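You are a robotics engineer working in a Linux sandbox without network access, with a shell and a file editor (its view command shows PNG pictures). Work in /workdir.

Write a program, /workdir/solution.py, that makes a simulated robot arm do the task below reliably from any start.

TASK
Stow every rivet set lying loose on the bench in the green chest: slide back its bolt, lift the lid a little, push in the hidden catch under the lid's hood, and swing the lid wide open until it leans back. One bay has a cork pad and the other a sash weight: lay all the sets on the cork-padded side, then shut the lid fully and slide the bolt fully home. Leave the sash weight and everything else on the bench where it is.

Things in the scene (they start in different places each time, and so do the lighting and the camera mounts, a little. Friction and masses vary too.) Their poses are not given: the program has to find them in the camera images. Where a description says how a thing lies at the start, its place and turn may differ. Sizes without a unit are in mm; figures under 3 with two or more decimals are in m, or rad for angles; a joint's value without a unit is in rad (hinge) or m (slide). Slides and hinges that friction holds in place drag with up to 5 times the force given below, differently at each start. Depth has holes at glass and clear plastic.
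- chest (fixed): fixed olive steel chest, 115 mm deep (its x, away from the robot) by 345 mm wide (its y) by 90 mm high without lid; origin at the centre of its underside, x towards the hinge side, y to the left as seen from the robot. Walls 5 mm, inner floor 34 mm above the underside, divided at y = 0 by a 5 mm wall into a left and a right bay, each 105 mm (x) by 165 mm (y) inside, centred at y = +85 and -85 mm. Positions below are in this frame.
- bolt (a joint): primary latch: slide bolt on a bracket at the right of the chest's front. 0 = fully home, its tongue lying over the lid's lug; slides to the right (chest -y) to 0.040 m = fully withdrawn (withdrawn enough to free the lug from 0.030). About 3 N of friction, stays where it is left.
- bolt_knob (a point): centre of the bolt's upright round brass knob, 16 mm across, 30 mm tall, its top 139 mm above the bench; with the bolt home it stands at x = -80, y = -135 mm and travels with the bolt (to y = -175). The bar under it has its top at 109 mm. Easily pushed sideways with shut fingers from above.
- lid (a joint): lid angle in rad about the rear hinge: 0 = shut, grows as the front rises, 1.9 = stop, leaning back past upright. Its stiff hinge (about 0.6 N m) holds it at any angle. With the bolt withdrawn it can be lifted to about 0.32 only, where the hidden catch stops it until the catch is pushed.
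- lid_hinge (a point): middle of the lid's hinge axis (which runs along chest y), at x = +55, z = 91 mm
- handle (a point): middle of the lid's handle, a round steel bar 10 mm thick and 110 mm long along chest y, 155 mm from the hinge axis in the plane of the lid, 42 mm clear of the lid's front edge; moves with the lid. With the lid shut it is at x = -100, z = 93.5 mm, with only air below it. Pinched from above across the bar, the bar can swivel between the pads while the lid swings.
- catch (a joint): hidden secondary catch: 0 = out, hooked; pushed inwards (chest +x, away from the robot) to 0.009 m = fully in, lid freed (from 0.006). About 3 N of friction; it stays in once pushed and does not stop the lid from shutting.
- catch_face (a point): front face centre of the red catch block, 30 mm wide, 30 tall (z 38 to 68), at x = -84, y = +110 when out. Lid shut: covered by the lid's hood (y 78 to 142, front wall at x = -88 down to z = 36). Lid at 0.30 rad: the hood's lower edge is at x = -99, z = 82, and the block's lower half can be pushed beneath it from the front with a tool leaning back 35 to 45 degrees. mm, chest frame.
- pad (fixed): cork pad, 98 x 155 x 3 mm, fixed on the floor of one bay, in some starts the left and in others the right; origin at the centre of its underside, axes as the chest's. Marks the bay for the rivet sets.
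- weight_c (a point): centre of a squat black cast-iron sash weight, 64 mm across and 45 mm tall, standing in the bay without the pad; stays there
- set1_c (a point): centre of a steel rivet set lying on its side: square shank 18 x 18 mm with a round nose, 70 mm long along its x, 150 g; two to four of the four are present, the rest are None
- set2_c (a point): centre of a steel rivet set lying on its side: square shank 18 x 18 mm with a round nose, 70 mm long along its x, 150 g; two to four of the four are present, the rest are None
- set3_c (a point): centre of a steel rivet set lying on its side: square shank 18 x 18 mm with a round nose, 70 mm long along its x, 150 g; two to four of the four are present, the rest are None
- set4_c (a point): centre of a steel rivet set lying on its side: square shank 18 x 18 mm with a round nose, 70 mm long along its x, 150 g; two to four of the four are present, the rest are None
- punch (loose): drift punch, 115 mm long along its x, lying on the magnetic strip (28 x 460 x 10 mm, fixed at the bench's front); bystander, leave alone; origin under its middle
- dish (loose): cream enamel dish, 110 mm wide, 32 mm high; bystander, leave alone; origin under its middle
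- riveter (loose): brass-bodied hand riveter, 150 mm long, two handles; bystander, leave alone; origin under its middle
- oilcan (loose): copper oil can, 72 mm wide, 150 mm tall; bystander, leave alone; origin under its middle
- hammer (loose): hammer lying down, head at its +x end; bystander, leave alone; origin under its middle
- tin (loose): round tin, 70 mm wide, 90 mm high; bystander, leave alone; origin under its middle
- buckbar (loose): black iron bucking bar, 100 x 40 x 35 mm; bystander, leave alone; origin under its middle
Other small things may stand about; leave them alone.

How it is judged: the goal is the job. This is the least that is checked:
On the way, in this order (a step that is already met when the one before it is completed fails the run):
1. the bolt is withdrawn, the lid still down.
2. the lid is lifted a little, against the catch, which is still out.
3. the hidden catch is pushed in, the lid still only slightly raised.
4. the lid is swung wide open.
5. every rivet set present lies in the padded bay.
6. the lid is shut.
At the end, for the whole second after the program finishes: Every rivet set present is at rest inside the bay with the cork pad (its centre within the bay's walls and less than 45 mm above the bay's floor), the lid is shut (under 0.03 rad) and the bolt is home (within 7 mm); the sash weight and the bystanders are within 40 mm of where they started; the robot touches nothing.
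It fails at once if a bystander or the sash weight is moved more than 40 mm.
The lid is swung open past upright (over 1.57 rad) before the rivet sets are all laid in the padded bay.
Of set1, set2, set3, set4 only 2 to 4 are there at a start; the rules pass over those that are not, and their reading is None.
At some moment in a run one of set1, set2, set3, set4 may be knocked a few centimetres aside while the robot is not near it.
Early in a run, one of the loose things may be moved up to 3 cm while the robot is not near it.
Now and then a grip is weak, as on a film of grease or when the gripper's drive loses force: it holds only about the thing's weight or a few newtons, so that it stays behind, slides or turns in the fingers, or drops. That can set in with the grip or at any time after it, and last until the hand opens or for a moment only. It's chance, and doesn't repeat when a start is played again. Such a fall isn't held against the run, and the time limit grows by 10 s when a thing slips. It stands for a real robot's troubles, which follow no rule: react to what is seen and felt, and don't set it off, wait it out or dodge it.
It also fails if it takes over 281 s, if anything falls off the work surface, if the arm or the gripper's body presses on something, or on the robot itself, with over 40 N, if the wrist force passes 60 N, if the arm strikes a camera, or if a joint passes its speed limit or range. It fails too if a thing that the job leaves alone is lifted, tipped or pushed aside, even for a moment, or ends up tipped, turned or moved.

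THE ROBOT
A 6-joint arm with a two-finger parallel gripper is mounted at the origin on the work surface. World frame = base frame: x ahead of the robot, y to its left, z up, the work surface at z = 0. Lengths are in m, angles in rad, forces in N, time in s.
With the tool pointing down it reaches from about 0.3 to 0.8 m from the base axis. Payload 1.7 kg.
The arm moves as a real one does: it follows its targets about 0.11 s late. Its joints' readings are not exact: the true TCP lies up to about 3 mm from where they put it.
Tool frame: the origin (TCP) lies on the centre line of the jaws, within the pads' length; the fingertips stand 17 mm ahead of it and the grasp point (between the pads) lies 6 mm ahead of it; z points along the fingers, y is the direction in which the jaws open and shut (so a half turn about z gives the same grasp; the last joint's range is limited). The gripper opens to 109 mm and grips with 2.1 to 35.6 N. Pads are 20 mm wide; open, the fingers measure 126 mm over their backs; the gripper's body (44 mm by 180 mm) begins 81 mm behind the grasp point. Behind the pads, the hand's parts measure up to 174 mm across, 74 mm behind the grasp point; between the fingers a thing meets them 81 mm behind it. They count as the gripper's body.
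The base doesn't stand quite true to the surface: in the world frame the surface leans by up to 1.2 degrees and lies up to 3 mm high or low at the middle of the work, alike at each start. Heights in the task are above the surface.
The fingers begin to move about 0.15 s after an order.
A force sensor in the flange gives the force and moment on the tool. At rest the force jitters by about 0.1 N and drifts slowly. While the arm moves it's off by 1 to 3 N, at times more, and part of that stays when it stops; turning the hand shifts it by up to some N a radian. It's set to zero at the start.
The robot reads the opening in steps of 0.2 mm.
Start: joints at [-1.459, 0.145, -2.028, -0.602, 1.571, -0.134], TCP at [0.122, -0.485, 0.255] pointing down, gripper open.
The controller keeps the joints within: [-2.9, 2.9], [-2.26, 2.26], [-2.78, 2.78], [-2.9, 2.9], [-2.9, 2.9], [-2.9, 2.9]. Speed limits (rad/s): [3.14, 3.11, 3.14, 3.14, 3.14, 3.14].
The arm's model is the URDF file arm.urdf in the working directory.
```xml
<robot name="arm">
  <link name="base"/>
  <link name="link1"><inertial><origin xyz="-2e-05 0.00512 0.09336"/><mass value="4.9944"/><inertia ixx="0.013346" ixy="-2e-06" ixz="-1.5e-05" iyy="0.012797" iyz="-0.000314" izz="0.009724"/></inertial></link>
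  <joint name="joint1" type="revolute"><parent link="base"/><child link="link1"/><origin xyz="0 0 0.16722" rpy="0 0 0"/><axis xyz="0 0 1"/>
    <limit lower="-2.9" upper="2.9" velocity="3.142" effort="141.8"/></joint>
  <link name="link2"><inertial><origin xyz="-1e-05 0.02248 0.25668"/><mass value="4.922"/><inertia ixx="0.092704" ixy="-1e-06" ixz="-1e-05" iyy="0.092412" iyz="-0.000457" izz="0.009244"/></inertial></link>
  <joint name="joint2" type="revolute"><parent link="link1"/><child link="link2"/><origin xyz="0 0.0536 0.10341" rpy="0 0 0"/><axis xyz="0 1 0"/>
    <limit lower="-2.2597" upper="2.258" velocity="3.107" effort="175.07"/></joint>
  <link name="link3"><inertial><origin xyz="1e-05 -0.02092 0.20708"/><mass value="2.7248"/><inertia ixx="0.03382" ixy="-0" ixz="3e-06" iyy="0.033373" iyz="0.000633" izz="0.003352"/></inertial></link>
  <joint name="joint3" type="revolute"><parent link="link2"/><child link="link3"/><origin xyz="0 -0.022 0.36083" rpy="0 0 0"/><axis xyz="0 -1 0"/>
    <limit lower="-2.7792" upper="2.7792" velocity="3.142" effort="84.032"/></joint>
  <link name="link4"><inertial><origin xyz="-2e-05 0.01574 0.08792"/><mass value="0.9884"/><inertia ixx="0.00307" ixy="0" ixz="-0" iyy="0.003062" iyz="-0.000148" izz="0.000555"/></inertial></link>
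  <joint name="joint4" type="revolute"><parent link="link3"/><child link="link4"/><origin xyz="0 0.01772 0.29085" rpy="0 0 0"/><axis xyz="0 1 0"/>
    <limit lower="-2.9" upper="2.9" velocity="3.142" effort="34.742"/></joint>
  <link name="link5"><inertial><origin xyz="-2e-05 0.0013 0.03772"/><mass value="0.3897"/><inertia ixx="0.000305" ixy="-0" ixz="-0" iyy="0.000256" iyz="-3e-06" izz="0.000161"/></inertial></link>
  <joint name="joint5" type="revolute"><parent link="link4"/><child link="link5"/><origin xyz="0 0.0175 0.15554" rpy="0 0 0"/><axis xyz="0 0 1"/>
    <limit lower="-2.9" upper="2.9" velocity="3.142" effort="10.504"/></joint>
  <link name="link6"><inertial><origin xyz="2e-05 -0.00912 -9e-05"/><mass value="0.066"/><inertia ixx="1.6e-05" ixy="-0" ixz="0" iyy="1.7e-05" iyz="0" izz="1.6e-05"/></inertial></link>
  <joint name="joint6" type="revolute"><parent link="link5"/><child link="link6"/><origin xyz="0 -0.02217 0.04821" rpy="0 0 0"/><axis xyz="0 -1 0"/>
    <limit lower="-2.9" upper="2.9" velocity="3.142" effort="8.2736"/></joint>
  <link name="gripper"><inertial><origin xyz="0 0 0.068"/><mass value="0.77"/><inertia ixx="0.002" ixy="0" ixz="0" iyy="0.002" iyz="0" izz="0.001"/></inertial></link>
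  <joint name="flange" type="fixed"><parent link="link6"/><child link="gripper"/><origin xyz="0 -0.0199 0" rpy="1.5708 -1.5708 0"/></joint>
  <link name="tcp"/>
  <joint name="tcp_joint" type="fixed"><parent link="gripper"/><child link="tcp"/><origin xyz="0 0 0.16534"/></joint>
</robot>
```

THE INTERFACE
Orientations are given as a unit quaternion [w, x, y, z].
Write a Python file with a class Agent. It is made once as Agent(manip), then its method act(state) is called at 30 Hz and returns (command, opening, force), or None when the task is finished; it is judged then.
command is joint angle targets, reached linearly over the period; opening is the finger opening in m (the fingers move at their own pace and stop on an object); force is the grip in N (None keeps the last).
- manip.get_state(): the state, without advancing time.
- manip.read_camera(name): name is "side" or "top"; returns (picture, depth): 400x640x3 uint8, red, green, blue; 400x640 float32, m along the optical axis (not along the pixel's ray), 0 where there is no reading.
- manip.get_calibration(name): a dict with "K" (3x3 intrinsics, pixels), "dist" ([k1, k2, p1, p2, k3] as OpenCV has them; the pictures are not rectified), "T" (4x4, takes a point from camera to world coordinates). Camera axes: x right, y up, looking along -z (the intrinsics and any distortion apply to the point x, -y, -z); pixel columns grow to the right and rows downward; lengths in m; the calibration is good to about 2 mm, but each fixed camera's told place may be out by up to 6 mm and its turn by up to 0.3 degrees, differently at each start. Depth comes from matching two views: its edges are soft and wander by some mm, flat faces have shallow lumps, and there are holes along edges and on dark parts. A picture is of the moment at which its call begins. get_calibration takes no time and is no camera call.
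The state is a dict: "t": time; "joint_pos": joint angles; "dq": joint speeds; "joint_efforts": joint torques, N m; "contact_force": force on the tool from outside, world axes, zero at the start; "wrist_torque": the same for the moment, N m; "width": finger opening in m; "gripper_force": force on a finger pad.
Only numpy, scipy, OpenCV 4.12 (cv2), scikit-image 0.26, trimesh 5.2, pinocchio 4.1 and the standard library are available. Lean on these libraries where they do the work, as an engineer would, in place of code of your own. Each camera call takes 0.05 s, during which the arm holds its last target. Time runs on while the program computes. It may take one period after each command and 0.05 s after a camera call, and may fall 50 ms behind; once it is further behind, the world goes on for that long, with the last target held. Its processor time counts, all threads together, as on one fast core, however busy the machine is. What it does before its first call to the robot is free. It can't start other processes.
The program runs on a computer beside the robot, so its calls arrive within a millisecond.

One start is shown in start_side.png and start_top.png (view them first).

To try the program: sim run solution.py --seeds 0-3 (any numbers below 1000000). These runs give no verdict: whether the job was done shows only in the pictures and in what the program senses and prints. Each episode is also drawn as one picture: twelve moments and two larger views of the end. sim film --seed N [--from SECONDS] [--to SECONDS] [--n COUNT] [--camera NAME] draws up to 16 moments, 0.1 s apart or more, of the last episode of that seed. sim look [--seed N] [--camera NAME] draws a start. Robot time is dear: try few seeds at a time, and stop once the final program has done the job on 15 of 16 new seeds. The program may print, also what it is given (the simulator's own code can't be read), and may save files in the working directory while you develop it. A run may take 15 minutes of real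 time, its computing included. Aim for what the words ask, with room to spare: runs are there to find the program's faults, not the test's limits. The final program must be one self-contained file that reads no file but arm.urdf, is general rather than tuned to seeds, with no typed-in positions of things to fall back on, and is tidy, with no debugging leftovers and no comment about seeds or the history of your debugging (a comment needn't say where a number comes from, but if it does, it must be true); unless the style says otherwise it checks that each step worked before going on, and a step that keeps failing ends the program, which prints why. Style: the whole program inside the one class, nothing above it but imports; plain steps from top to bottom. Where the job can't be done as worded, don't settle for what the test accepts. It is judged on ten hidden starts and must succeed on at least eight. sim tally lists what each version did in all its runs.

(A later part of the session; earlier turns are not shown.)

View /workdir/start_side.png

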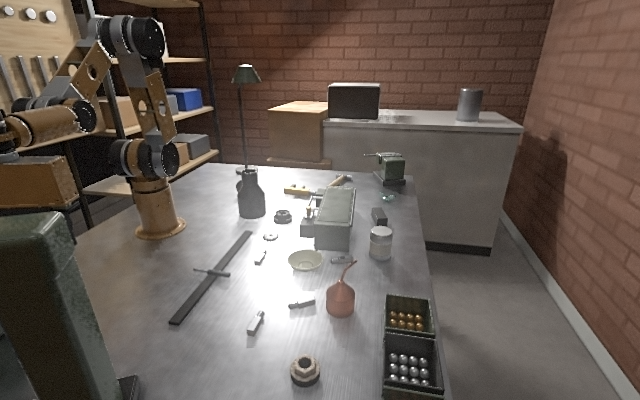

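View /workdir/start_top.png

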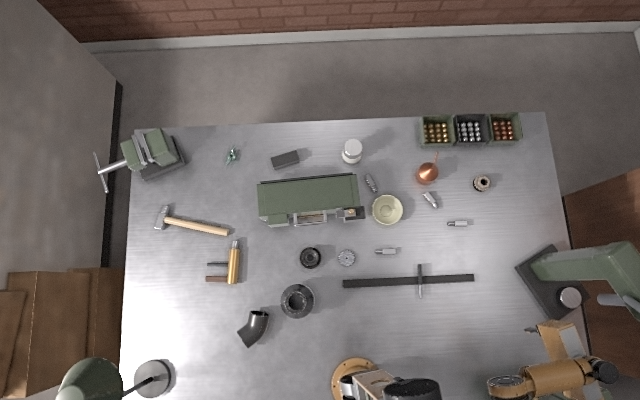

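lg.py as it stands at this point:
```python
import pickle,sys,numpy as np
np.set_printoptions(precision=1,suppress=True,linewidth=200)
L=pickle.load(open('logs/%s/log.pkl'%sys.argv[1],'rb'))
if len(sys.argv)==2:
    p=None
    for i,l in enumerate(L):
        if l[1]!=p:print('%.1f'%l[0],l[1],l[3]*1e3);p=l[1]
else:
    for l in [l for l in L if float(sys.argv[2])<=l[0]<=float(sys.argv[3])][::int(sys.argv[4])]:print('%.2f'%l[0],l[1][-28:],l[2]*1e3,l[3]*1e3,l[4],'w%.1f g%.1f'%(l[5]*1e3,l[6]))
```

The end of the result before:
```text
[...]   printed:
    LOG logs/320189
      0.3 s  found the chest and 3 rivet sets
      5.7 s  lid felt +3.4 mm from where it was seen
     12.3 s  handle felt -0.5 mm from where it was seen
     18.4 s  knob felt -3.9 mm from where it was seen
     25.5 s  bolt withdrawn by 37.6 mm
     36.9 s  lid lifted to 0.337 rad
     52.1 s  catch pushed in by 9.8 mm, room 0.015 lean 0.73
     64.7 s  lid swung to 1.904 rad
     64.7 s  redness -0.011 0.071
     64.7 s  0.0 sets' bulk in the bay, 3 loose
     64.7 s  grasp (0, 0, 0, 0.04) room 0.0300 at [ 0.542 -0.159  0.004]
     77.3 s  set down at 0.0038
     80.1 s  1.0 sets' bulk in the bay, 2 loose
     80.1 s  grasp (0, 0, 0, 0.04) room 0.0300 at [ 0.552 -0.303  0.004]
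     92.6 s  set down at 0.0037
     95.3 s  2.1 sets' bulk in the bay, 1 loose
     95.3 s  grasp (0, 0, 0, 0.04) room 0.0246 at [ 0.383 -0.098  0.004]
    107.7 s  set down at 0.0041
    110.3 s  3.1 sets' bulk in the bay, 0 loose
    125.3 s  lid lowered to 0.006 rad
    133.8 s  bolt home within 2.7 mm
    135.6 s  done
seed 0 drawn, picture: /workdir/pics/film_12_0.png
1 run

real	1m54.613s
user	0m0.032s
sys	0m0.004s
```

View /workdir/pics/film_12_0.png

```bash
cd /workdir; python3 lg.py 320189 29 35 4; echo; python3 lg.py 320189 43.5 48 4; echo; python3 lg.py 320189 56 63 6; echo;  python3 lg.py 320189 114 123 6; echo; python3 lg.py 320189 130 133.3 4;  python3 lg.py 320189 69.5 78.5 8
cat > vl.py <<'E'
import pickle,sys,glob,cv2,numpy as np
o=[]
for k in sys.argv[2:]:
    d=pickle.load(open('logs/%s/look%s.pkl'%(sys.argv[1],k),'rb'))
    cm=lambda h:cv2.applyColorMap(np.clip(h*255,0,255).astype(np.uint8),cv2.COLORMAP_TURBO)[::-1,::-1][40:300,60:520]
    c=cv2.resize(d['colour'][140:290,220:485,::-1],(460,260),interpolation=cv2.INTER_CUBIC)
    o.append(np.hstack([c,cm(d['height']/.15),cm((d['height']-d.get('bare',0)+.01)/.05)]))
cv2.imwrite('pics/l.png',cv2.resize(np.vstack(o),None,fx=1.35,fy=1.35,interpolation=cv2.INTER_CUBIC))
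E
python3 vl.py 320189 1 2 3 5
```

View /workdir/pics/l.png

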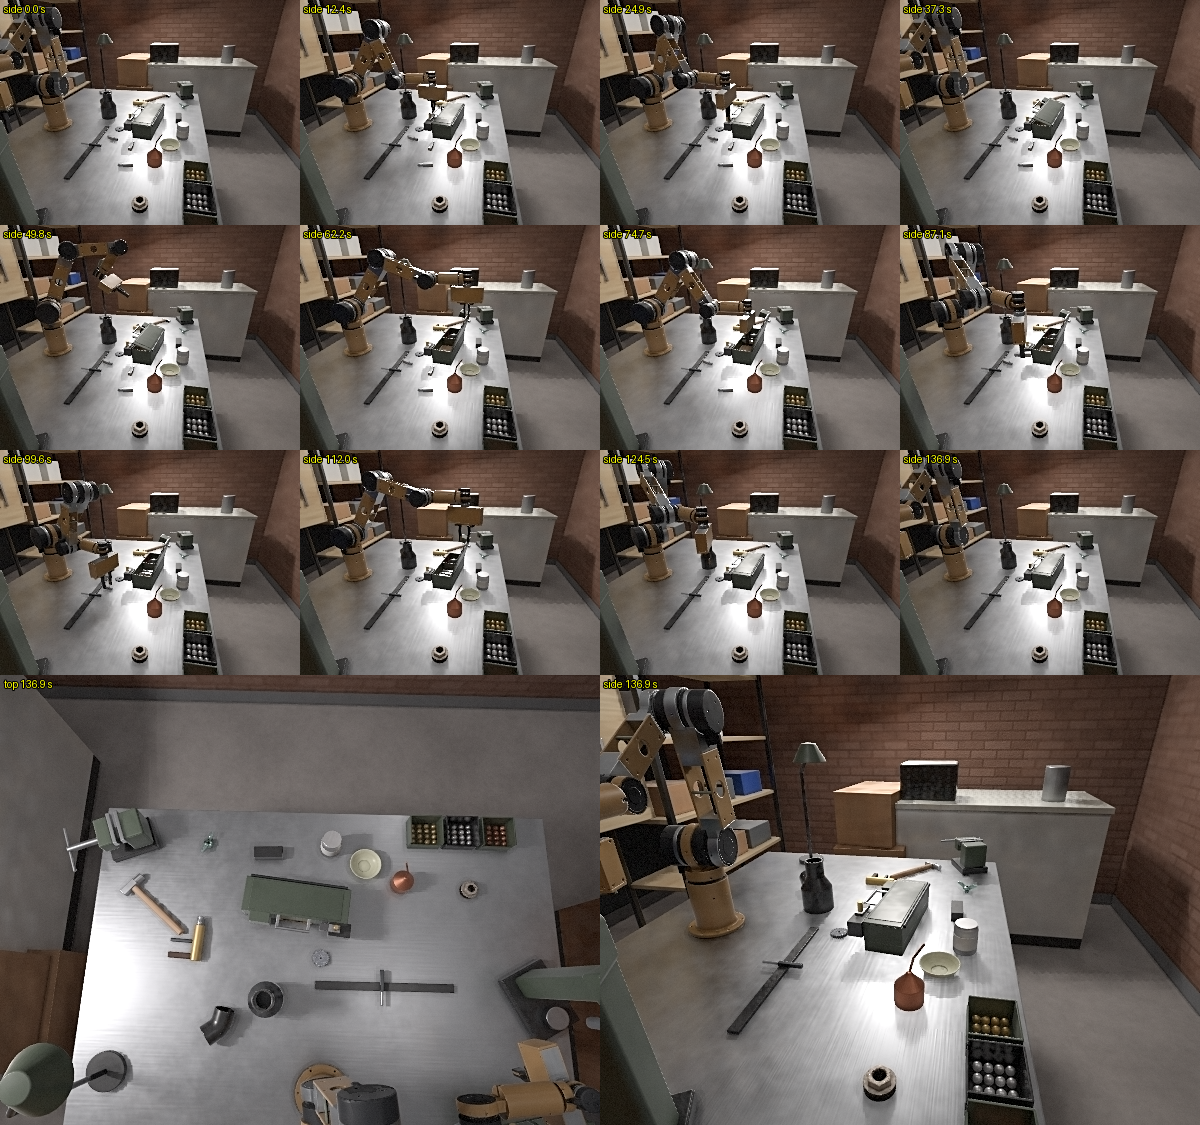

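```text
29.00 h/swing_lid/lower_to/guarded [-100.    -0.    96.3] [-100.     0.1   98.8] [ 0.5 -0.2  0.8] w36.1 g0.0
29.13 h/swing_lid/lower_to/guarded [-100.    -0.    93.9] [-100.     0.1   96.3] [ 0.4 -0.3  0.6] w36.1 g0.0
29.27 h/swing_lid/lower_to/guarded [-100.    -0.    91.5] [-100.     0.1   93.9] [ 0.2 -0.3  0.1] w36.1 g0.0
29.40 h/swing_lid/lower_to/guarded [-100.    -0.    89.1] [-100.     0.1   91.5] [-0.4 -0.2  0.1] w36.1 g0.0
29.53 h/swing_lid/lower_to/guarded [-100.     0.    86.7] [-100.     0.    89.1] [-0.8  1.  -0.7] w36.1 g0.0
29.67 h/swing_lid/lower_to/guarded [-100.     0.    84.3] [-100.     0.    86.7] [ 0.1  0.1 -0.9] w36.1 g0.0
29.80 h/swing_lid/lower_to/guarded [-100.    -0.    81.9] [-100.     0.    84.3] [-0.3  1.1  0.2] w36.1 g0.0
29.93 h/swing_lid/lower_to/guarded [-100.     0.    79.5] [-100.    -0.    81.9] [-0.3  0.8  0.3] w36.1 g0.0
30.07 h/swing_lid/lower_to/guarded [-100.    -0.    79.5] [-100.1   -0.1   79.6] [ 0.4 -0.3  0.1] w36.1 g0.0
30.20 to_catch/swing_lid/tare/wait [-100.    -0.    79.5] [-100.1   -0.1   79.2] [0.1 0.1 0.2] w36.1 g0.0
30.33 to_catch/swing_lid/tare/wait [-100.    -0.    79.5] [-100.1   -0.1   79.2] [-0.   0.2  0.5] w36.1 g0.0
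30.47 _lid_to_catch/swing_lid/tare [-100.    -0.    79.5] [-100.1   -0.1   79.2] [0.3 0.3 0.3] w36.1 g0.0
30.60 swing_lid/close_fingers/wait [-100.    -0.    79.5] [-100.1   -0.1   79.2] [ 0.1 -0.2  0.2] w36.1 g0.0
30.73 swing_lid/close_fingers/wait [-100.    -0.    79.5] [-100.1   -0.1   79.2] [ 0.  -0.2 -0. ] w32.6 g0.0
30.87 swing_lid/close_fingers/wait [-100.    -0.    79.5] [-100.1   -0.1   79.2] [-0.  -0.1  0.2] w14.0 g0.0
31.00 swing_lid/close_fingers/wait [-100.    -0.    79.5] [-99.9  -0.1  79.3] [ 7.1  1.4 -7. ] w9.4 g35.0
31.13 lift_lid_to_catch/swing_lid [-99.6  -0.   80.8] [-99.9  -0.1  79.3] [ 7.   1.5 -7.2] w9.4 g35.0
31.27 lift_lid_to_catch/swing_lid [-99.2  -0.   82.4] [-99.9  -0.1  79.3] [ 7.3  1.4 -7.2] w9.4 g35.0
31.40 lift_lid_to_catch/swing_lid [-98.6  -0.   84.1] [-100.    -0.1   80.1] [11.1  2.1 -9. ] w9.4 g35.0
31.53 lift_lid_to_catch/swing_lid [-98.   -0.   85.7] [-99.9  -0.1  81.4] [ 9.3  1.6 -9.2] w9.4 g35.0
31.67 lift_lid_to_catch/swing_lid [-97.4   0.   87.4] [-99.9  -0.1  82.5] [ 8.1  0.9 -9.8] w9.4 g35.0
31.80 lift_lid_to_catch/swing_lid [-96.8  -0.   89.5] [-99.9  -0.1  83.8] [  7.1   0.3 -10.1] w9.4 g35.0
31.93 lift_lid_to_catch/swing_lid [-96.2   0.   92.1] [-99.8  -0.1  85.4] [  6.3   0.1 -11.2] w9.4 g35.0
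32.07 lift_lid_to_catch/swing_lid [-95.5  -0.   95.2] [-99.7  -0.1  87.4] [  5.4   0.1 -11.4] w9.4 g35.0
32.20 lift_lid_to_catch/swing_lid [-94.6  -0.   98.9] [-99.6  -0.1  90. ] [  4.1  -1.  -12. ] w9.4 g35.0
32.33 lift_lid_to_catch/swing_lid [-93.8  -0.  103.5] [-99.2  -0.1  93.9] [ -4.   -4.4 -11.4] w9.4 g35.0
32.47 lift_lid_to_catch/swing_lid [-93.1  -0.  108.6] [-98.5  -0.1  99.2] [ -7.9  -5.6 -10. ] w9.4 g35.0
32.60 lift_lid_to_catch/swing_lid [-92.4   0.  112.7] [-97.7  -0.  104.3] [-6.6 -8.4 -9.8] w9.4 g35.0
32.73 lift_lid_to_catch/swing_lid [-91.8   0.  116.1] [-97.   -0.  108.6] [-6.6 -5.4 -9.4] w9.4 g35.0
32.87 lift_lid_to_catch/swing_lid [-91.3  -0.  118.9] [-96.2  -0.  112.1] [-7.6 -6.5 -9.5] w9.4 g35.0
33.00 lift_lid_to_catch/swing_lid [-90.9   0.  121.1] [-95.6  -0.  114.9] [-7.  -6.2 -8.8] w9.4 g35.0
33.13 lift_lid_to_catch/swing_lid [-90.5  -0.  123. ] [-95.   -0.  117.3] [-6.2 -5.6 -9.3] w9.4 g35.0
33.27 lift_lid_to_catch/swing_lid [-90.1   0.  124.5] [-94.5  -0.  119.2] [-4.5 -5.9 -9.8] w9.4 g35.0
33.40 lift_lid_to_catch/swing_lid [-89.7  -0.  126.1] [-94.1  -0.  120.8] [-4.8 -5.5 -9.6] w9.4 g35.0
33.53 lift_lid_to_catch/swing_lid [-89.3  -0.  127.7] [-93.6  -0.  122.4] [ -5.4  -5.9 -10.1] w9.4 g35.0
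33.67 lift_lid_to_catch/swing_lid [-88.8  -0.  129.3] [-93.2  -0.  123.9] [ -4.4  -6.1 -10.3] w9.4 g35.0
33.80 lift_lid_to_catch/swing_lid [-88.3  -0.  130.8] [-92.7  -0.  125.5] [-5.  -6.1 -9.5] w9.4 g35.0
33.93 lift_lid_to_catch/swing_lid [-87.8   0.  132.4] [-92.2  -0.  127. ] [-5.7 -6.8 -9.1] w9.4 g35.0
34.07 lift_lid_to_catch/swing_lid [-87.3   0.  133.9] [-91.7  -0.  128.5] [ -5.4  -6.4 -10.1] w9.4 g35.0
34.20 _lid_to_catch/swing_lid/wait [-91.5  -0.  129.5] [-91.5  -0.  129.5] [  1.8  -3.3 -21.2] w9.4 g35.0
34.33 _lid_to_catch/swing_lid/wait [-91.5  -0.  129.5] [-91.5  -0.1 129.5] [  2.8  -2.  -21.8] w9.4 g35.0
34.47 /swing_lid/open_fingers/wait [-91.5  -0.  129.5] [-91.5  -0.1 129.5] [  2.9  -2.1 -21.8] w9.4 g35.0
34.60 /swing_lid/open_fingers/wait [-91.5  -0.  129.5] [-90.5   0.2 130.6] [-0.5 -0.9 -1.1] w12.9 g0.0
34.73 catch/swing_lid/open_fingers [-91.5  -0.  129.5] [-90.    0.3 131.3] [-0.4  0.3 -0.4] w31.1 g0.0
34.87 to_catch/swing_lid/rise/line [-91.5  -0.  132.4] [-90.    0.3 131.3] [-0.5  0.5 -0.4] w35.7 g0.0
35.00 to_catch/swing_lid/rise/line [-91.5  -0.  152.7] [-90.6   0.2 133.6] [-0.4 -0.1 -2.7] w36.1 g0.0

43.50 /push_catch/lower_to/guarded [-115.5  110.    57.1] [-117.1  110.2   59.2] [-0.2  0.5 -0.2] w0.4 g0.0
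43.63 /push_catch/lower_to/guarded [-113.9  110.    55.4] [-115.3  110.5   58.3] [-0.4 -0.5 -0.1] w0.4 g0.0
43.77 /push_catch/lower_to/guarded [-112.3  110.    53.6] [-113.9  110.1   55.7] [-0.9 -0.2  0.3] w0.4 g0.0
43.90 /push_catch/lower_to/guarded [-110.7  110.    51.8] [-112.2  110.1   53.6] [-0.4 -0.4 -0.3] w0.4 g0.0
44.03 /push_catch/lower_to/guarded [-109.1  110.    50. ] [-110.5  110.1   51.8] [-0.2 -1.3  0.3] w0.4 g0.0
44.17 /push_catch/lower_to/guarded [-107.5  110.    48.2] [-108.9  110.1   50. ] [-0.3  0.  -0.5] w0.4 g0.0
44.30 /push_catch/lower_to/guarded [-105.9  110.    46.4] [-107.3  110.1   48.2] [-0.9 -0.1 -0.9] w0.4 g0.0
44.43 /push_catch/lower_to/guarded [-104.2  110.    44.7] [-105.7  110.1   46.4] [-1.1  0.5 -0.7] w0.4 g0.0
44.57 /push_catch/lower_to/guarded [-102.6  110.    42.9] [-104.   110.1   44.6] [-1.  -0.1 -0.3] w0.4 g0.0
44.70 /push_catch/lower_to/guarded [-101.   110.    41.1] [-102.3  110.2   42.8] [-1.   0.1 -0.4] w0.4 g0.0
44.83 /push_catch/lower_to/guarded [-99.4 110.   39.3] [-100.6  110.3   41. ] [-0.8 -0.2 -0.5] w0.4 g0.0
44.97 /push_catch/lower_to/guarded [-99.4 110.   39.3] [-99.1 110.2  39.3] [ 0.3 -0.3 -1.3] w0.4 g0.0
45.10 sh_to_stop/guarded/tare/wait [-99.4 110.   39.3] [-99.  110.2  39. ] [-0.1 -0.4 -0.8] w0.4 g0.0
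45.23 sh_to_stop/guarded/tare/wait [-99.4 110.   39.3] [-99.  110.2  39. ] [-0.2 -0.7 -0.8] w0.4 g0.0
45.37 ch/push_to_stop/guarded/tare [-99.4 110.   39.3] [-99.  110.2  39. ] [-0.  -0.6 -0.9] w0.4 g0.0
45.50 h_catch/push_to_stop/guarded [-98.2 110.   39.3] [-99.1 110.1  39. ] [-0.3 -0.3 -0.1] w0.4 g0.0
45.63 h_catch/push_to_stop/guarded [-96.6 110.   39.3] [-97.9 110.4  40. ] [-0.3  0.5  0. ] w0.4 g0.0
45.77 h_catch/push_to_stop/guarded [-95.  110.   39.3] [-96.4 110.2  39.7] [-1.   0.9  0.5] w0.4 g0.0
45.90 h_catch/push_to_stop/guarded [-93.4 110.   39.3] [-94.9 110.   39.3] [-0.4  0.6  0.4] w0.4 g0.0
46.03 h_catch/push_to_stop/guarded [-91.8 110.   39.3] [-93.4 110.   39.3] [-0.5  0.6 -0.2] w0.4 g0.0
46.17 h_catch/push_to_stop/guarded [-90.2 110.   39.3] [-91.8 110.   39.3] [-0.7  0.3  0.5] w0.4 g0.0
46.30 h_catch/push_to_stop/guarded [-88.6 110.   39.3] [-91.  110.   39.2] [-5.3  0.9  2.1] w0.4 g2.4
46.43 h_catch/push_to_stop/guarded [-87.  110.   39.3] [-89.2 110.   39.2] [-4.6  0.7  0.5] w0.4 g1.8
46.57 h_catch/push_to_stop/guarded [-85.4 110.   39.3] [-87.3 110.   39.2] [-4.   0.7  1.5] w0.4 g1.8
46.70 h_catch/push_to_stop/guarded [-85.4 110.   39.3] [-85.7 110.   39.2] [-4.1  1.   1.9] w0.4 g1.8
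46.83 h_catch/push_to_stop/guarded [-84.9 110.   39.3] [-85.4 110.   39.2] [-3.7  0.9  1.8] w0.4 g1.6
46.97 h_catch/push_to_stop/guarded [-83.8 110.   39.3] [-85.1 110.   39.3] [-4.2  0.9  0.1] w0.4 g1.8
47.10 h_catch/push_to_stop/guarded [-82.8 110.   39.3] [-83.9 110.   39.3] [-4.2  1.5  1.2] w0.4 g1.8
47.23 h_catch/push_to_stop/guarded [-81.7 110.   39.3] [-82.8 110.   39.3] [-4.3  1.8  1. ] w0.4 g1.8
47.37 h_catch/push_to_stop/guarded [-80.6 110.   39.3] [-81.9 110.   39.3] [-6.3  1.4  2.4] w0.4 g2.8
47.50 h_catch/push_to_stop/guarded [-79.6 110.   39.3] [-81.8 110.   39.2] [-9.8  1.6  3.7] w0.4 g4.5
47.63 and_open_lid/push_catch/line [-81.9 110.   39.2] [-81.6 110.   39.2] [-13.7   1.7   5.6] w0.4 g6.5
47.77 and_open_lid/push_catch/line [-94.5 110.   39.3] [-82.4 109.3  38.6] [0.  0.1 0.6] w0.4 g0.0
47.90 and_open_lid/push_catch/line [-99.5 110.   39.4] [-92.9 106.6  35.8] [ 1.6  1.7 -0.9] w0.4 g0.0

56.00 d/swing_lid/lower_to/guarded [-90.5  -0.  133. ] [-90.4  -0.1 135.4] [-0.1 -0.8  0.2] w36.1 g0.0
56.20 d/swing_lid/lower_to/guarded [-90.5  -0.  130.6] [-90.4  -0.1 131.8] [-0.6 -1.3 -1.4] w36.1 g0.0
56.40 open_lid/swing_lid/tare/wait [-90.5  -0.  130.6] [-90.5  -0.1 130.3] [-0.  -0.6 -0.5] w36.1 g0.0
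56.60 open_lid/swing_lid/tare/wait [-90.5  -0.  130.6] [-90.5  -0.1 130.3] [ 0.  -0.5 -0.6] w36.1 g0.0
56.80 swing_lid/close_fingers/wait [-90.5  -0.  130.6] [-90.5  -0.1 130.3] [-0.  -0.  -0.1] w36.1 g0.0
57.00 swing_lid/close_fingers/wait [-90.5  -0.  130.6] [-90.5  -0.1 130.3] [-0.  -0.1  0. ] w23.9 g0.0
57.20 swing_lid/close_fingers/wait [-90.5  -0.  130.6] [-91.6  -0.1 129.6] [-3.   1.4  5.4] w9.4 g35.0
57.40 free_and_open_lid/swing_lid [-90.1  -0.  132.7] [-91.6  -0.1 129.6] [-3.   1.2  5. ] w9.4 g35.0
57.60 free_and_open_lid/swing_lid [-88.8   0.  134.9] [-91.6  -0.1 130. ] [  8.5   3.3 -12. ] w9.4 g35.0
57.80 free_and_open_lid/swing_lid [-87.2   0.  136.9] [-91.3  -0.1 130.9] [ 3.3  0.8 -9.9] w9.4 g35.0
58.00 free_and_open_lid/swing_lid [-85.9   0.  139.8] [-90.1  -0.1 133.9] [-7.2  0.5 -7.7] w9.4 g35.0
58.20 free_and_open_lid/swing_lid [-84.4  -0.  143.7] [-88.7  -0.1 137.5] [-8.7 -0.8 -6.9] w9.4 g35.0
58.40 free_and_open_lid/swing_lid [-82.1   0.  148.7] [-87.   -0.1 141.7] [-7.9  0.1 -7.5] w9.4 g35.0
58.60 free_and_open_lid/swing_lid [-78.7   0.  155.4] [-84.6  -0.1 147. ] [-10.7  -0.1  -6.4] w9.4 g35.0
58.80 free_and_open_lid/swing_lid [-73.7  -0.  164.2] [-81.1  -0.1 154.1] [-11.4  -0.4  -5.3] w9.4 g35.0
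59.00 free_and_open_lid/swing_lid [-66.2   0.  175.5] [-75.7  -0.1 163.4] [-16.6  -2.   -1.3] w9.4 g35.0
59.20 free_and_open_lid/swing_lid [-56.6  -0.  187.9] [-67.2   0.  175.8] [-18.8  -2.4   1.7] w9.4 g35.0
59.40 free_and_open_lid/swing_lid [-45.7   0.  199.3] [-56.3   0.1 188.9] [-16.4  -2.5   3.3] w9.4 g35.0
59.60 free_and_open_lid/swing_lid [-32.5   0.  208.1] [-44.4   0.  200.8] [  4.2   3.8 -21. ] w9.4 g35.0
59.80 free_and_open_lid/swing_lid [-19.    0.  216.1] [-28.9   0.2 212.5] [-12.2  -1.9  -2.3] w9.4 g35.0
60.00 free_and_open_lid/swing_lid [ -4.8  -0.  223. ] [-14.8   0.3 221.1] [-9.9 -1.6 -2.3] w9.4 g35.0
60.20 free_and_open_lid/swing_lid [ 10.   -0.  228.5] [ -0.1   0.4 228.1] [-11.    0.3   0.9] w9.4 g35.0
60.40 free_and_open_lid/swing_lid [ 25.3  -0.  232.4] [ 15.1   0.5 233.5] [-10.7  -1.2   0.4] w9.4 g35.0
60.60 free_and_open_lid/swing_lid [ 41.   -0.  234.8] [ 30.7   0.5 237.4] [-9.6 -0.8  0.8] w9.4 g35.0
60.80 free_and_open_lid/swing_lid [ 56.8  -0.  235.5] [ 46.6   0.6 239.6] [-8.8 -0.1  1.1] w9.4 g35.0
61.00 free_and_open_lid/swing_lid [ 71.3   0.  234.9] [ 62.5   0.7 240.2] [-8.1 -0.8  2.1] w9.4 g35.0
61.20 free_and_open_lid/swing_lid [ 81.9  -0.  233.5] [ 75.9   0.8 239.5] [-8.4  0.7  1.5] w9.4 g35.0
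61.40 free_and_open_lid/swing_lid [ 89.7   0.  232. ] [ 85.6   0.9 238.2] [-9.7  0.7  3.3] w9.4 g35.0
61.60 free_and_open_lid/swing_lid [ 95.3   0.  230.7] [ 92.7   0.9 236.9] [-8.5  1.   1.7] w9.4 g35.0
61.80 free_and_open_lid/swing_lid [ 99.5   0.  229.5] [ 97.8   0.9 235.7] [-8.5  1.3  2.1] w9.4 g35.0
62.00 free_and_open_lid/swing_lid [102.5  -0.  228.6] [101.6   0.9 234.7] [-7.4  1.6  2.1] w9.4 g35.0
62.20 _and_open_lid/swing_lid/wait [102.5  -0.  228.6] [103.6   1.  234.1] [-8.   1.3  2.9] w9.4 g35.0
62.40 /swing_lid/open_fingers/wait [102.5  -0.  228.6] [103.8   1.  234.3] [-4.9  1.5  4.4] w9.9 g3.3
62.60 n_lid/swing_lid/open_fingers [102.5  -0.  228.6] [104.2   0.1 232.9] [-0.3  0.6 -0.5] w33.5 g0.0
62.80 open_lid/swing_lid/rise/line [102.5  -0.  245.1] [102.6  -0.1 230.2] [ 0.6 -0.2 -0.3] w35.9 g0.0
63.00 open_lid/swing_lid/rise/line [102.5  -0.  282.4] [101.7  -0.1 251.6] [-1.   0.1 -1.5] w36.1 g0.0

114.03 d/swing_lid/lower_to/guarded [108.1  -0.  234.1] [108.1  -0.1 236.5] [-0.2 -0.5 -1.1] w36.1 g0.0
114.22 d/swing_lid/lower_to/guarded [108.1  -0.  230.5] [108.1  -0.1 232.9] [0.2 0.1 0.1] w36.1 g0.0
114.42 d/swing_lid/lower_to/guarded [108.1  -0.  226.9] [108.1  -0.2 229.2] [ 0.  -0.1  0. ] w36.1 g0.0
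114.62 d/swing_lid/lower_to/guarded [108.1  -0.  223.3] [108.1  -0.2 225.6] [ 0.7  0.1 -0.8] w36.1 g0.0
114.83 d/swing_lid/lower_to/guarded [108.1  -0.  222.7] [108.   -0.2 222.5] [-0.1 -0.7 -0.9] w36.1 g0.0
115.03 shut_lid/swing_lid/tare/wait [108.1  -0.  222.7] [108.1  -0.2 222.4] [ 0.  -0.  -0.1] w36.1 g0.0
115.22 shut_lid/swing_lid/tare [108.1  -0.  222.7] [108.1  -0.2 222.4] [ 0.2 -0.1 -0.5] w36.1 g0.0
115.42 swing_lid/close_fingers/wait [108.1  -0.  222.7] [108.1  -0.2 222.4] [ 0.1 -0.  -0. ] w35.3 g0.0
115.62 swing_lid/close_fingers/wait [108.1  -0.  222.7] [107.4  -0.2 221.3] [-5.5 -0.7 -1.2] w9.4 g35.2
115.83 shut_lid/swing_lid [107.2  -0.  222.8] [107.3  -0.2 221.3] [-1.   0.2 -2.6] w9.4 g35.0
116.03 shut_lid/swing_lid [104.8   0.  223.6] [107.3  -0.2 221.3] [ 5.8  1.3 -2.4] w9.4 g35.0
116.22 shut_lid/swing_lid [102.5  -0.  224.3] [105.1  -0.3 222.1] [ 7.4  3.8 -4. ] w9.4 g35.0
116.42 shut_lid/swing_lid [ 99.8   0.  224.9] [102.8  -0.3 222.9] [ 7.7  3.1 -4.5] w9.4 g35.0
116.62 shut_lid/swing_lid [ 96.3  -0.  225.8] [100.1  -0.3 223.7] [ 7.7  4.2 -3.8] w9.4 g35.0
116.83 shut_lid/swing_lid [ 91.6  -0.  226.8] [ 96.4  -0.3 224.9] [ 8.7  4.7 -3.6] w9.4 g35.0
117.03 shut_lid/swing_lid [ 85.3  -0.  228.1] [ 91.4  -0.3 226.3] [ 9.7  4.1 -3.1] w9.4 g35.0
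117.22 shut_lid/swing_lid [ 76.8  -0.  229.5] [ 84.7  -0.4 228. ] [ 8.7  3.7 -2.7] w9.4 g35.0
117.42 shut_lid/swing_lid [ 65.3  -0.  230.6] [ 75.5  -0.4 229.7] [ 8.8  2.3 -1.4] w9.4 g35.0
117.62 shut_lid/swing_lid [ 50.4  -0.  230.7] [ 63.2  -0.5 231.2] [ 9.4  2.8 -0.5] w9.4 g35.0
117.83 shut_lid/swing_lid [ 35.1  -0.  229.5] [ 48.3  -0.6 231.7] [9.2 0.8 0.6] w9.4 g35.0
118.03 shut_lid/swing_lid [ 20.    0.  226.7] [ 33.5  -0.6 230.7] [7.9 1.8 1.4] w9.4 g35.0
118.22 shut_lid/swing_lid [  5.2   0.  222.5] [ 19.   -0.7 228.3] [7.8 0.6 4.3] w9.4 g35.0
118.42 shut_lid/swing_lid [ -9.2  -0.  217. ] [  4.8  -0.8 224.6] [7.3 0.  6.4] w9.4 g35.0
118.62 shut_lid/swing_lid [-23.    0.  210.2] [ -8.9  -0.8 219.5] [ 5.4 -1.3 10.5] w9.4 g35.0
118.83 shut_lid/swing_lid [-36.2   0.  202. ] [-22.9  -0.9 211.7] [ 4.5 -2.2  8.2] w9.4 g35.0
119.03 shut_lid/swing_lid [-48.4  -0.  192.5] [-35.9  -1.  202.7] [ 4.4 -3.2  8. ] w9.4 g35.0
119.22 shut_lid/swing_lid [-59.6  -0.  181.8] [-47.9  -1.  192.6] [ 2.5 -4.1  8.3] w9.4 g35.0
119.42 shut_lid/swing_lid [-69.4   0.  169.8] [-58.8  -1.1 181.9] [10.9 -1.5  1.1] w9.4 g35.0
119.62 shut_lid/swing_lid [-77.4   0.  156.5] [-67.2  -1.1 171.7] [-1.1 -4.4 11.1] w9.4 g35.0
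119.83 shut_lid/swing_lid [-85.3   0.  143.2] [-76.4  -1.1 158.1] [-3.7 -4.4 11. ] w9.4 g35.0
120.03 shut_lid/swing_lid [-91.8   0.  129. ] [-83.9  -1.2 144.1] [-2.9 -4.3 10.3] w9.4 g35.0
120.22 shut_lid/swing_lid [-96.4  -0.  115.5] [-90.1  -1.2 129.2] [-2.7 -4.7  8.7] w9.4 g35.0
120.42 shut_lid/swing_lid [-99.   -0.  105.2] [-94.2  -1.2 116.2] [-2.5 -5.   8.8] w9.4 g35.0
120.62 shut_lid/swing_lid [-100.5   -0.    97.5] [-96.4  -1.2 106.6] [-1.7 -4.9  8.5] w9.4 g35.0
120.83 shut_lid/swing_lid [-101.4   -0.    91.8] [-97.7  -1.2  99.5] [-3.2 -5.5  7.6] w9.4 g35.0
121.03 shut_lid/swing_lid [-102.    -0.    87.6] [-98.4  -1.2  94.4] [-2.1 -5.7  8. ] w9.4 g35.0
121.22 shut_lid/swing_lid [-102.4   -0.    84.5] [-98.9  -1.2  90.6] [-2.1 -6.2  7.2] w9.4 g35.0
121.42 shut_lid/swing_lid [-102.6   -0.    82. ] [-99.1  -1.2  87.8] [-1.9 -4.7  7.7] w9.4 g35.0
121.62 shut_lid/swing_lid [-102.8    0.    79.4] [-99.3  -1.2  85.3] [-1.1 -4.6  7.5] w9.4 g35.0
121.83 shut_lid/swing_lid [-103.    -0.    76.9] [-99.4  -1.2  82.7] [-1.7 -4.9  6.3] w9.4 g35.0
122.03 shut_lid/swing_lid [-103.1   -0.    74.4] [-99.6  -1.2  80.2] [-1.4 -4.9  6.7] w9.4 g35.0
122.22 shut_lid/swing_lid [-103.1   -0.    71.8] [-99.6  -1.2  77.7] [-1.3 -5.4  6.7] w9.4 g35.0
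122.42 shut_lid/swing_lid/wait [-99.6  -1.2  75.7] [-99.5  -1.2  75.6] [-16.2  -9.1  25.6] w9.4 g35.0
122.62 /swing_lid/open_fingers/wait [-99.6  -1.2  75.7] [-99.5  -1.2  75.8] [-11.4  -6.9  11.3] w9.4 g35.0
122.83 /swing_lid/open_fingers/wait [-99.6  -1.2  75.7] [-99.6  -1.1  75.7] [-0.2 -1.1 -1.1] w16.7 g0.0

130.03 lt/push_to_stop/guarded/tare [ -80.  -199.5  116. ] [ -80.1 -199.4  115.7] [-0.5  0.  -0.9] w0.4 g0.0
130.16 sh_bolt/push_to_stop/guarded [ -80.  -195.5  116. ] [ -80.1 -199.   115.7] [-0.4 -0.1  0.4] w0.4 g0.0
130.29 sh_bolt/push_to_stop/guarded [ -80.  -191.5  116. ] [ -80.1 -195.5  115.5] [ 0.3 -0.8  0.3] w0.4 g0.0
130.43 sh_bolt/push_to_stop/guarded [ -80.  -187.5  116. ] [ -80.2 -191.3  115.3] [-0.9 -0.7  0.1] w0.4 g0.0
130.56 sh_bolt/push_to_stop/guarded [ -80.  -183.5  116. ] [ -80.2 -188.7  115.3] [ -1.9 -10.    0.4] w0.4 g4.6
130.69 sh_bolt/push_to_stop/guarded [ -80.  -179.5  116. ] [ -80.1 -185.6  115.3] [ -3.  -10.5   2.5] w0.4 g4.7
130.82 sh_bolt/push_to_stop/guarded [ -80.  -175.5  116. ] [ -80.1 -181.7  115.2] [-4.3 -9.5  6.6] w0.4 g4.7
130.96 sh_bolt/push_to_stop/guarded [ -80.  -171.5  116. ] [ -80.  -177.7  115.1] [-6.1 -9.9  7.9] w0.4 g4.7
131.09 sh_bolt/push_to_stop/guarded [ -80.  -167.5  116. ] [ -80.  -173.7  115.1] [-5.4 -9.   7.2] w0.4 g4.7
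131.22 sh_bolt/push_to_stop/guarded [ -80.  -163.5  116. ] [ -80.1 -169.6  115.1] [ -4.6 -10.5   6.5] w0.4 g4.7
131.36 sh_bolt/push_to_stop/guarded [ -80.  -159.5  116. ] [ -80.1 -165.6  115.1] [-5.8 -9.7  7.1] w0.4 g4.7
131.49 sh_bolt/push_to_stop/guarded [ -80.  -155.5  116. ] [ -80.1 -161.6  115.1] [-4.6 -9.8  6.4] w0.4 g4.7
131.62 sh_bolt/push_to_stop/guarded [ -80.  -154.5  116. ] [ -80.1 -157.7  115.1] [-5.6 -8.9  6.5] w0.4 g4.6
131.76 sh_bolt/push_to_stop/guarded [ -80. -154.  116.] [ -80.1 -156.4  115.1] [-4.8 -9.4  6.2] w0.4 g4.6
131.89 sh_bolt/push_to_stop/guarded [ -80.  -152.9  116. ] [ -80.1 -155.9  115.1] [-5.1 -9.7  6.6] w0.4 g4.6
132.03 sh_bolt/push_to_stop/guarded [ -80.  -151.8  116. ] [ -80.1 -154.9  115.1] [-4.7 -9.6  6.8] w0.4 g4.6
132.16 sh_bolt/push_to_stop/guarded [ -80.  -150.8  116. ] [ -80.1 -153.8  115.1] [-4.5 -9.6  7.1] w0.4 g4.6
132.29 sh_bolt/push_to_stop/guarded [ -80.  -149.7  116. ] [ -80.1 -152.7  115.1] [-4.2 -9.6  7.2] w0.4 g4.6
132.43 sh_bolt/push_to_stop/guarded [ -80.  -148.6  116. ] [ -80.2 -151.7  115.1] [-4.  -9.4  7.1] w0.4 g4.6
132.56 sh_bolt/push_to_stop/guarded [ -80.  -147.6  116. ] [ -80.2 -150.6  115.1] [-3.2 -9.6  6.6] w0.4 g4.6
132.69 sh_bolt/push_to_stop/guarded [ -80.  -146.5  116. ] [ -80.2 -149.5  115.1] [ -3.  -10.2   7.5] w0.4 g4.6
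132.82 sh_bolt/push_to_stop/guarded [ -80.  -145.4  116. ] [ -80.2 -149.   115.2] [ -4.2 -12.2   6.9] w0.4 g6.0
132.96 sh_bolt/push_to_stop/guarded [ -80.  -144.4  116. ] [ -80.2 -148.9  115.2] [ -3.8 -15.9   8.4] w0.4 g7.8
133.09 ide_bolt_home/push_bolt/line [ -80.2 -148.9  115.3] [ -80.2 -148.8  115.3] [ -4.5 -19.3   8.2] w0.4 g9.5
133.22 ide_bolt_home/push_bolt/line [ -80.2 -153.9  115.3] [ -80.2 -149.   115.3] [-3.7 -9.9  4. ] w0.4 g4.8
69.53 stow_sets/pick/guarded [ -25.2 -259.9   11. ] [ -25.4 -259.8   12.9] [ 0.2 -0.1 -1.4] w39.9 g0.0
69.79 stow_sets/pick/guarded [ -25.2 -259.9    7. ] [ -25.2 -259.9    8.9] [ 0.6  0.8 -0.4] w39.9 g0.0
70.06 stow_sets/pick/guarded [ -25.2 -259.9    4. ] [ -25.2 -259.9    5. ] [ 0.9  0.4 -0.6] w39.9 g0.0
70.33 sets/pick/close_fingers/wait [ -25.2 -259.9    4. ] [ -25.3 -259.9    3.8] [ 0.5  0.  -0.1] w39.9 g0.0
70.59 sets/pick/close_fingers/wait [ -25.2 -259.9    4. ] [ -25.3 -259.9    3.8] [ 0.7 -0.1  0. ] w18.4 g33.2
70.86 stow_sets/pick/line [ -25.2 -259.9   16.1] [ -25.3 -259.8    3.9] [ 0.3 -0.2 -2.4] w18.4 g33.2
71.12 stow_sets/pick/line [ -25.2 -259.9   26.9] [ -21.6 -260.7   27.1] [ 0.3  0.2 -1.7] w18.4 g33.2
71.39 stow_sets/pick/line [ -25.2 -259.9   73. ] [ -26.6 -259.1   40.3] [ 0.4  0.9 -2.2] w18.4 g33.2
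71.66 stow_sets/pick/line [ -25.2 -259.9  149.7] [ -28.1 -257.9  108.1] [ 0.2  0.7 -2.1] w18.4 g33.2
71.92 stow_sets/pick/line [ -25.2 -259.9  188.7] [ -26.2 -257.7  175.7] [-0.  -0.1 -1.2] w18.4 g33.2
72.19 stow_sets/lay_in_bay/line [ -24.4 -252.6  189.2] [ -26.2 -257.6  189. ] [ 0.9  0.3 -2.9] w18.4 g33.2
72.46 stow_sets/lay_in_bay/line [ -16.3 -181.1  181.2] [ -21.3 -228.6  188.6] [-1.3 -2.1 -4.1] w18.4 g33.2
72.72 stow_sets/lay_in_bay/line [ -4.9 -79.1 169.9] [ -12.8 -130.8  175.1] [-4.1 -0.4 -1.7] w18.4 g33.2
72.99 stow_sets/lay_in_bay/line [ -0.1 -36.  165.1] [ -3.3 -50.  166.1] [-4.8 -3.4 -3.9] w18.4 g33.2
73.26 stow_sets/lay_in_bay/line [  0.  -35.5 148.2] [ -0.8 -36.8 164. ] [-5.9 -3.6 -1.5] w18.4 g33.2
73.53 stow_sets/lay_in_bay/line [  0.  -35.5  91.1] [  2.9 -36.8 121.3] [-3.9 -2.7 -2.7] w18.4 g33.2
73.79 lay_in_bay/guarded/tare/wait [  0.  -35.5  85. ] [  0.3 -36.7  84.4] [-5.9 -2.2 -1.8] w18.4 g33.2
74.06 stow_sets/lay_in_bay/guarded [  0.  -35.5  84.5] [  0.2 -35.7  84.7] [ 0.1 -0.2  0.1] w18.4 g33.2
74.33 stow_sets/lay_in_bay/guarded [  0.  -35.5  80.8] [  1.  -35.4  85.3] [-0.2 -0.2 -0.4] w18.4 g33.2
74.59 stow_sets/lay_in_bay/guarded [  0.  -35.5  77.1] [  0.2 -35.5  79.6] [0.6 0.4 1.2] w18.4 g33.2
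74.86 stow_sets/lay_in_bay/guarded [  0.  -35.5  73.3] [  0.1 -35.5  75.3] [ 0.3  0.1 -0.1] w18.4 g33.2
75.12 stow_sets/lay_in_bay/guarded [  0.  -35.5  69.6] [  0.  -35.5  71.5] [ 0.3  0.9 -0.7] w18.4 g33.2
75.39 stow_sets/lay_in_bay/guarded [  0.  -35.5  65.9] [  0.  -35.5  67.7] [0.7 0.4 0.2] w18.4 g33.2
75.66 stow_sets/lay_in_bay/guarded [  0.  -35.5  62.1] [  0.  -35.5  64. ] [ 0.6 -0.5  0.7] w18.4 g33.2
75.92 stow_sets/lay_in_bay/guarded [  0.  -35.5  58.4] [  0.  -35.5  60.2] [-0.2  0.6  0.4] w18.4 g33.2
76.19 stow_sets/lay_in_bay/guarded [  0.  -35.5  54.7] [  0.  -35.5  56.5] [ 0.4 -0.1  0.1] w18.4 g33.2
76.46 stow_sets/lay_in_bay/guarded [  0.  -35.5  50.9] [  0.  -35.5  52.8] [ 0.2  0.4 -0.1] w18.4 g33.2
76.72 stow_sets/lay_in_bay/guarded [ -0.  -35.5  47.2] [  0.  -35.5  49. ] [-0.4 -0.2  0.3] w18.4 g33.2
76.99 stow_sets/lay_in_bay/guarded [  0.  -35.5  43.5] [ -0.  -35.6  45.3] [-0.2  0.3  0.5] w18.4 g33.2
77.26 stow_sets/lay_in_bay/guarded [  0.  -35.5  39.7] [ -0.1 -35.6  41.5] [0.1 0.7 0.7] w18.4 g33.2
77.53 lay_in_bay/open_fingers/wait [  0.1 -35.5  40.8] [  0.4 -35.5  40.6] [-0.1  0.1  0.6] w21.7 g0.0
77.79 ow_sets/lay_in_bay/rise/line [  0.1 -35.5  52.2] [  0.4 -35.5  40.7] [ 0.3 -0.3  0.9] w26.3 g0.0
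78.06 ow_sets/lay_in_bay/rise/line [  0.1 -35.5 120.6] [ -3.2 -35.5  75.7] [-1.2 -0.6  0.5] w26.3 g0.0
78.33 ow_sets/lay_in_bay/rise/line [  0.1 -35.5 183. ] [ -1.3 -34.7 155.9] [ 1.1 -0.5  0.8] w26.3 g0.0
```

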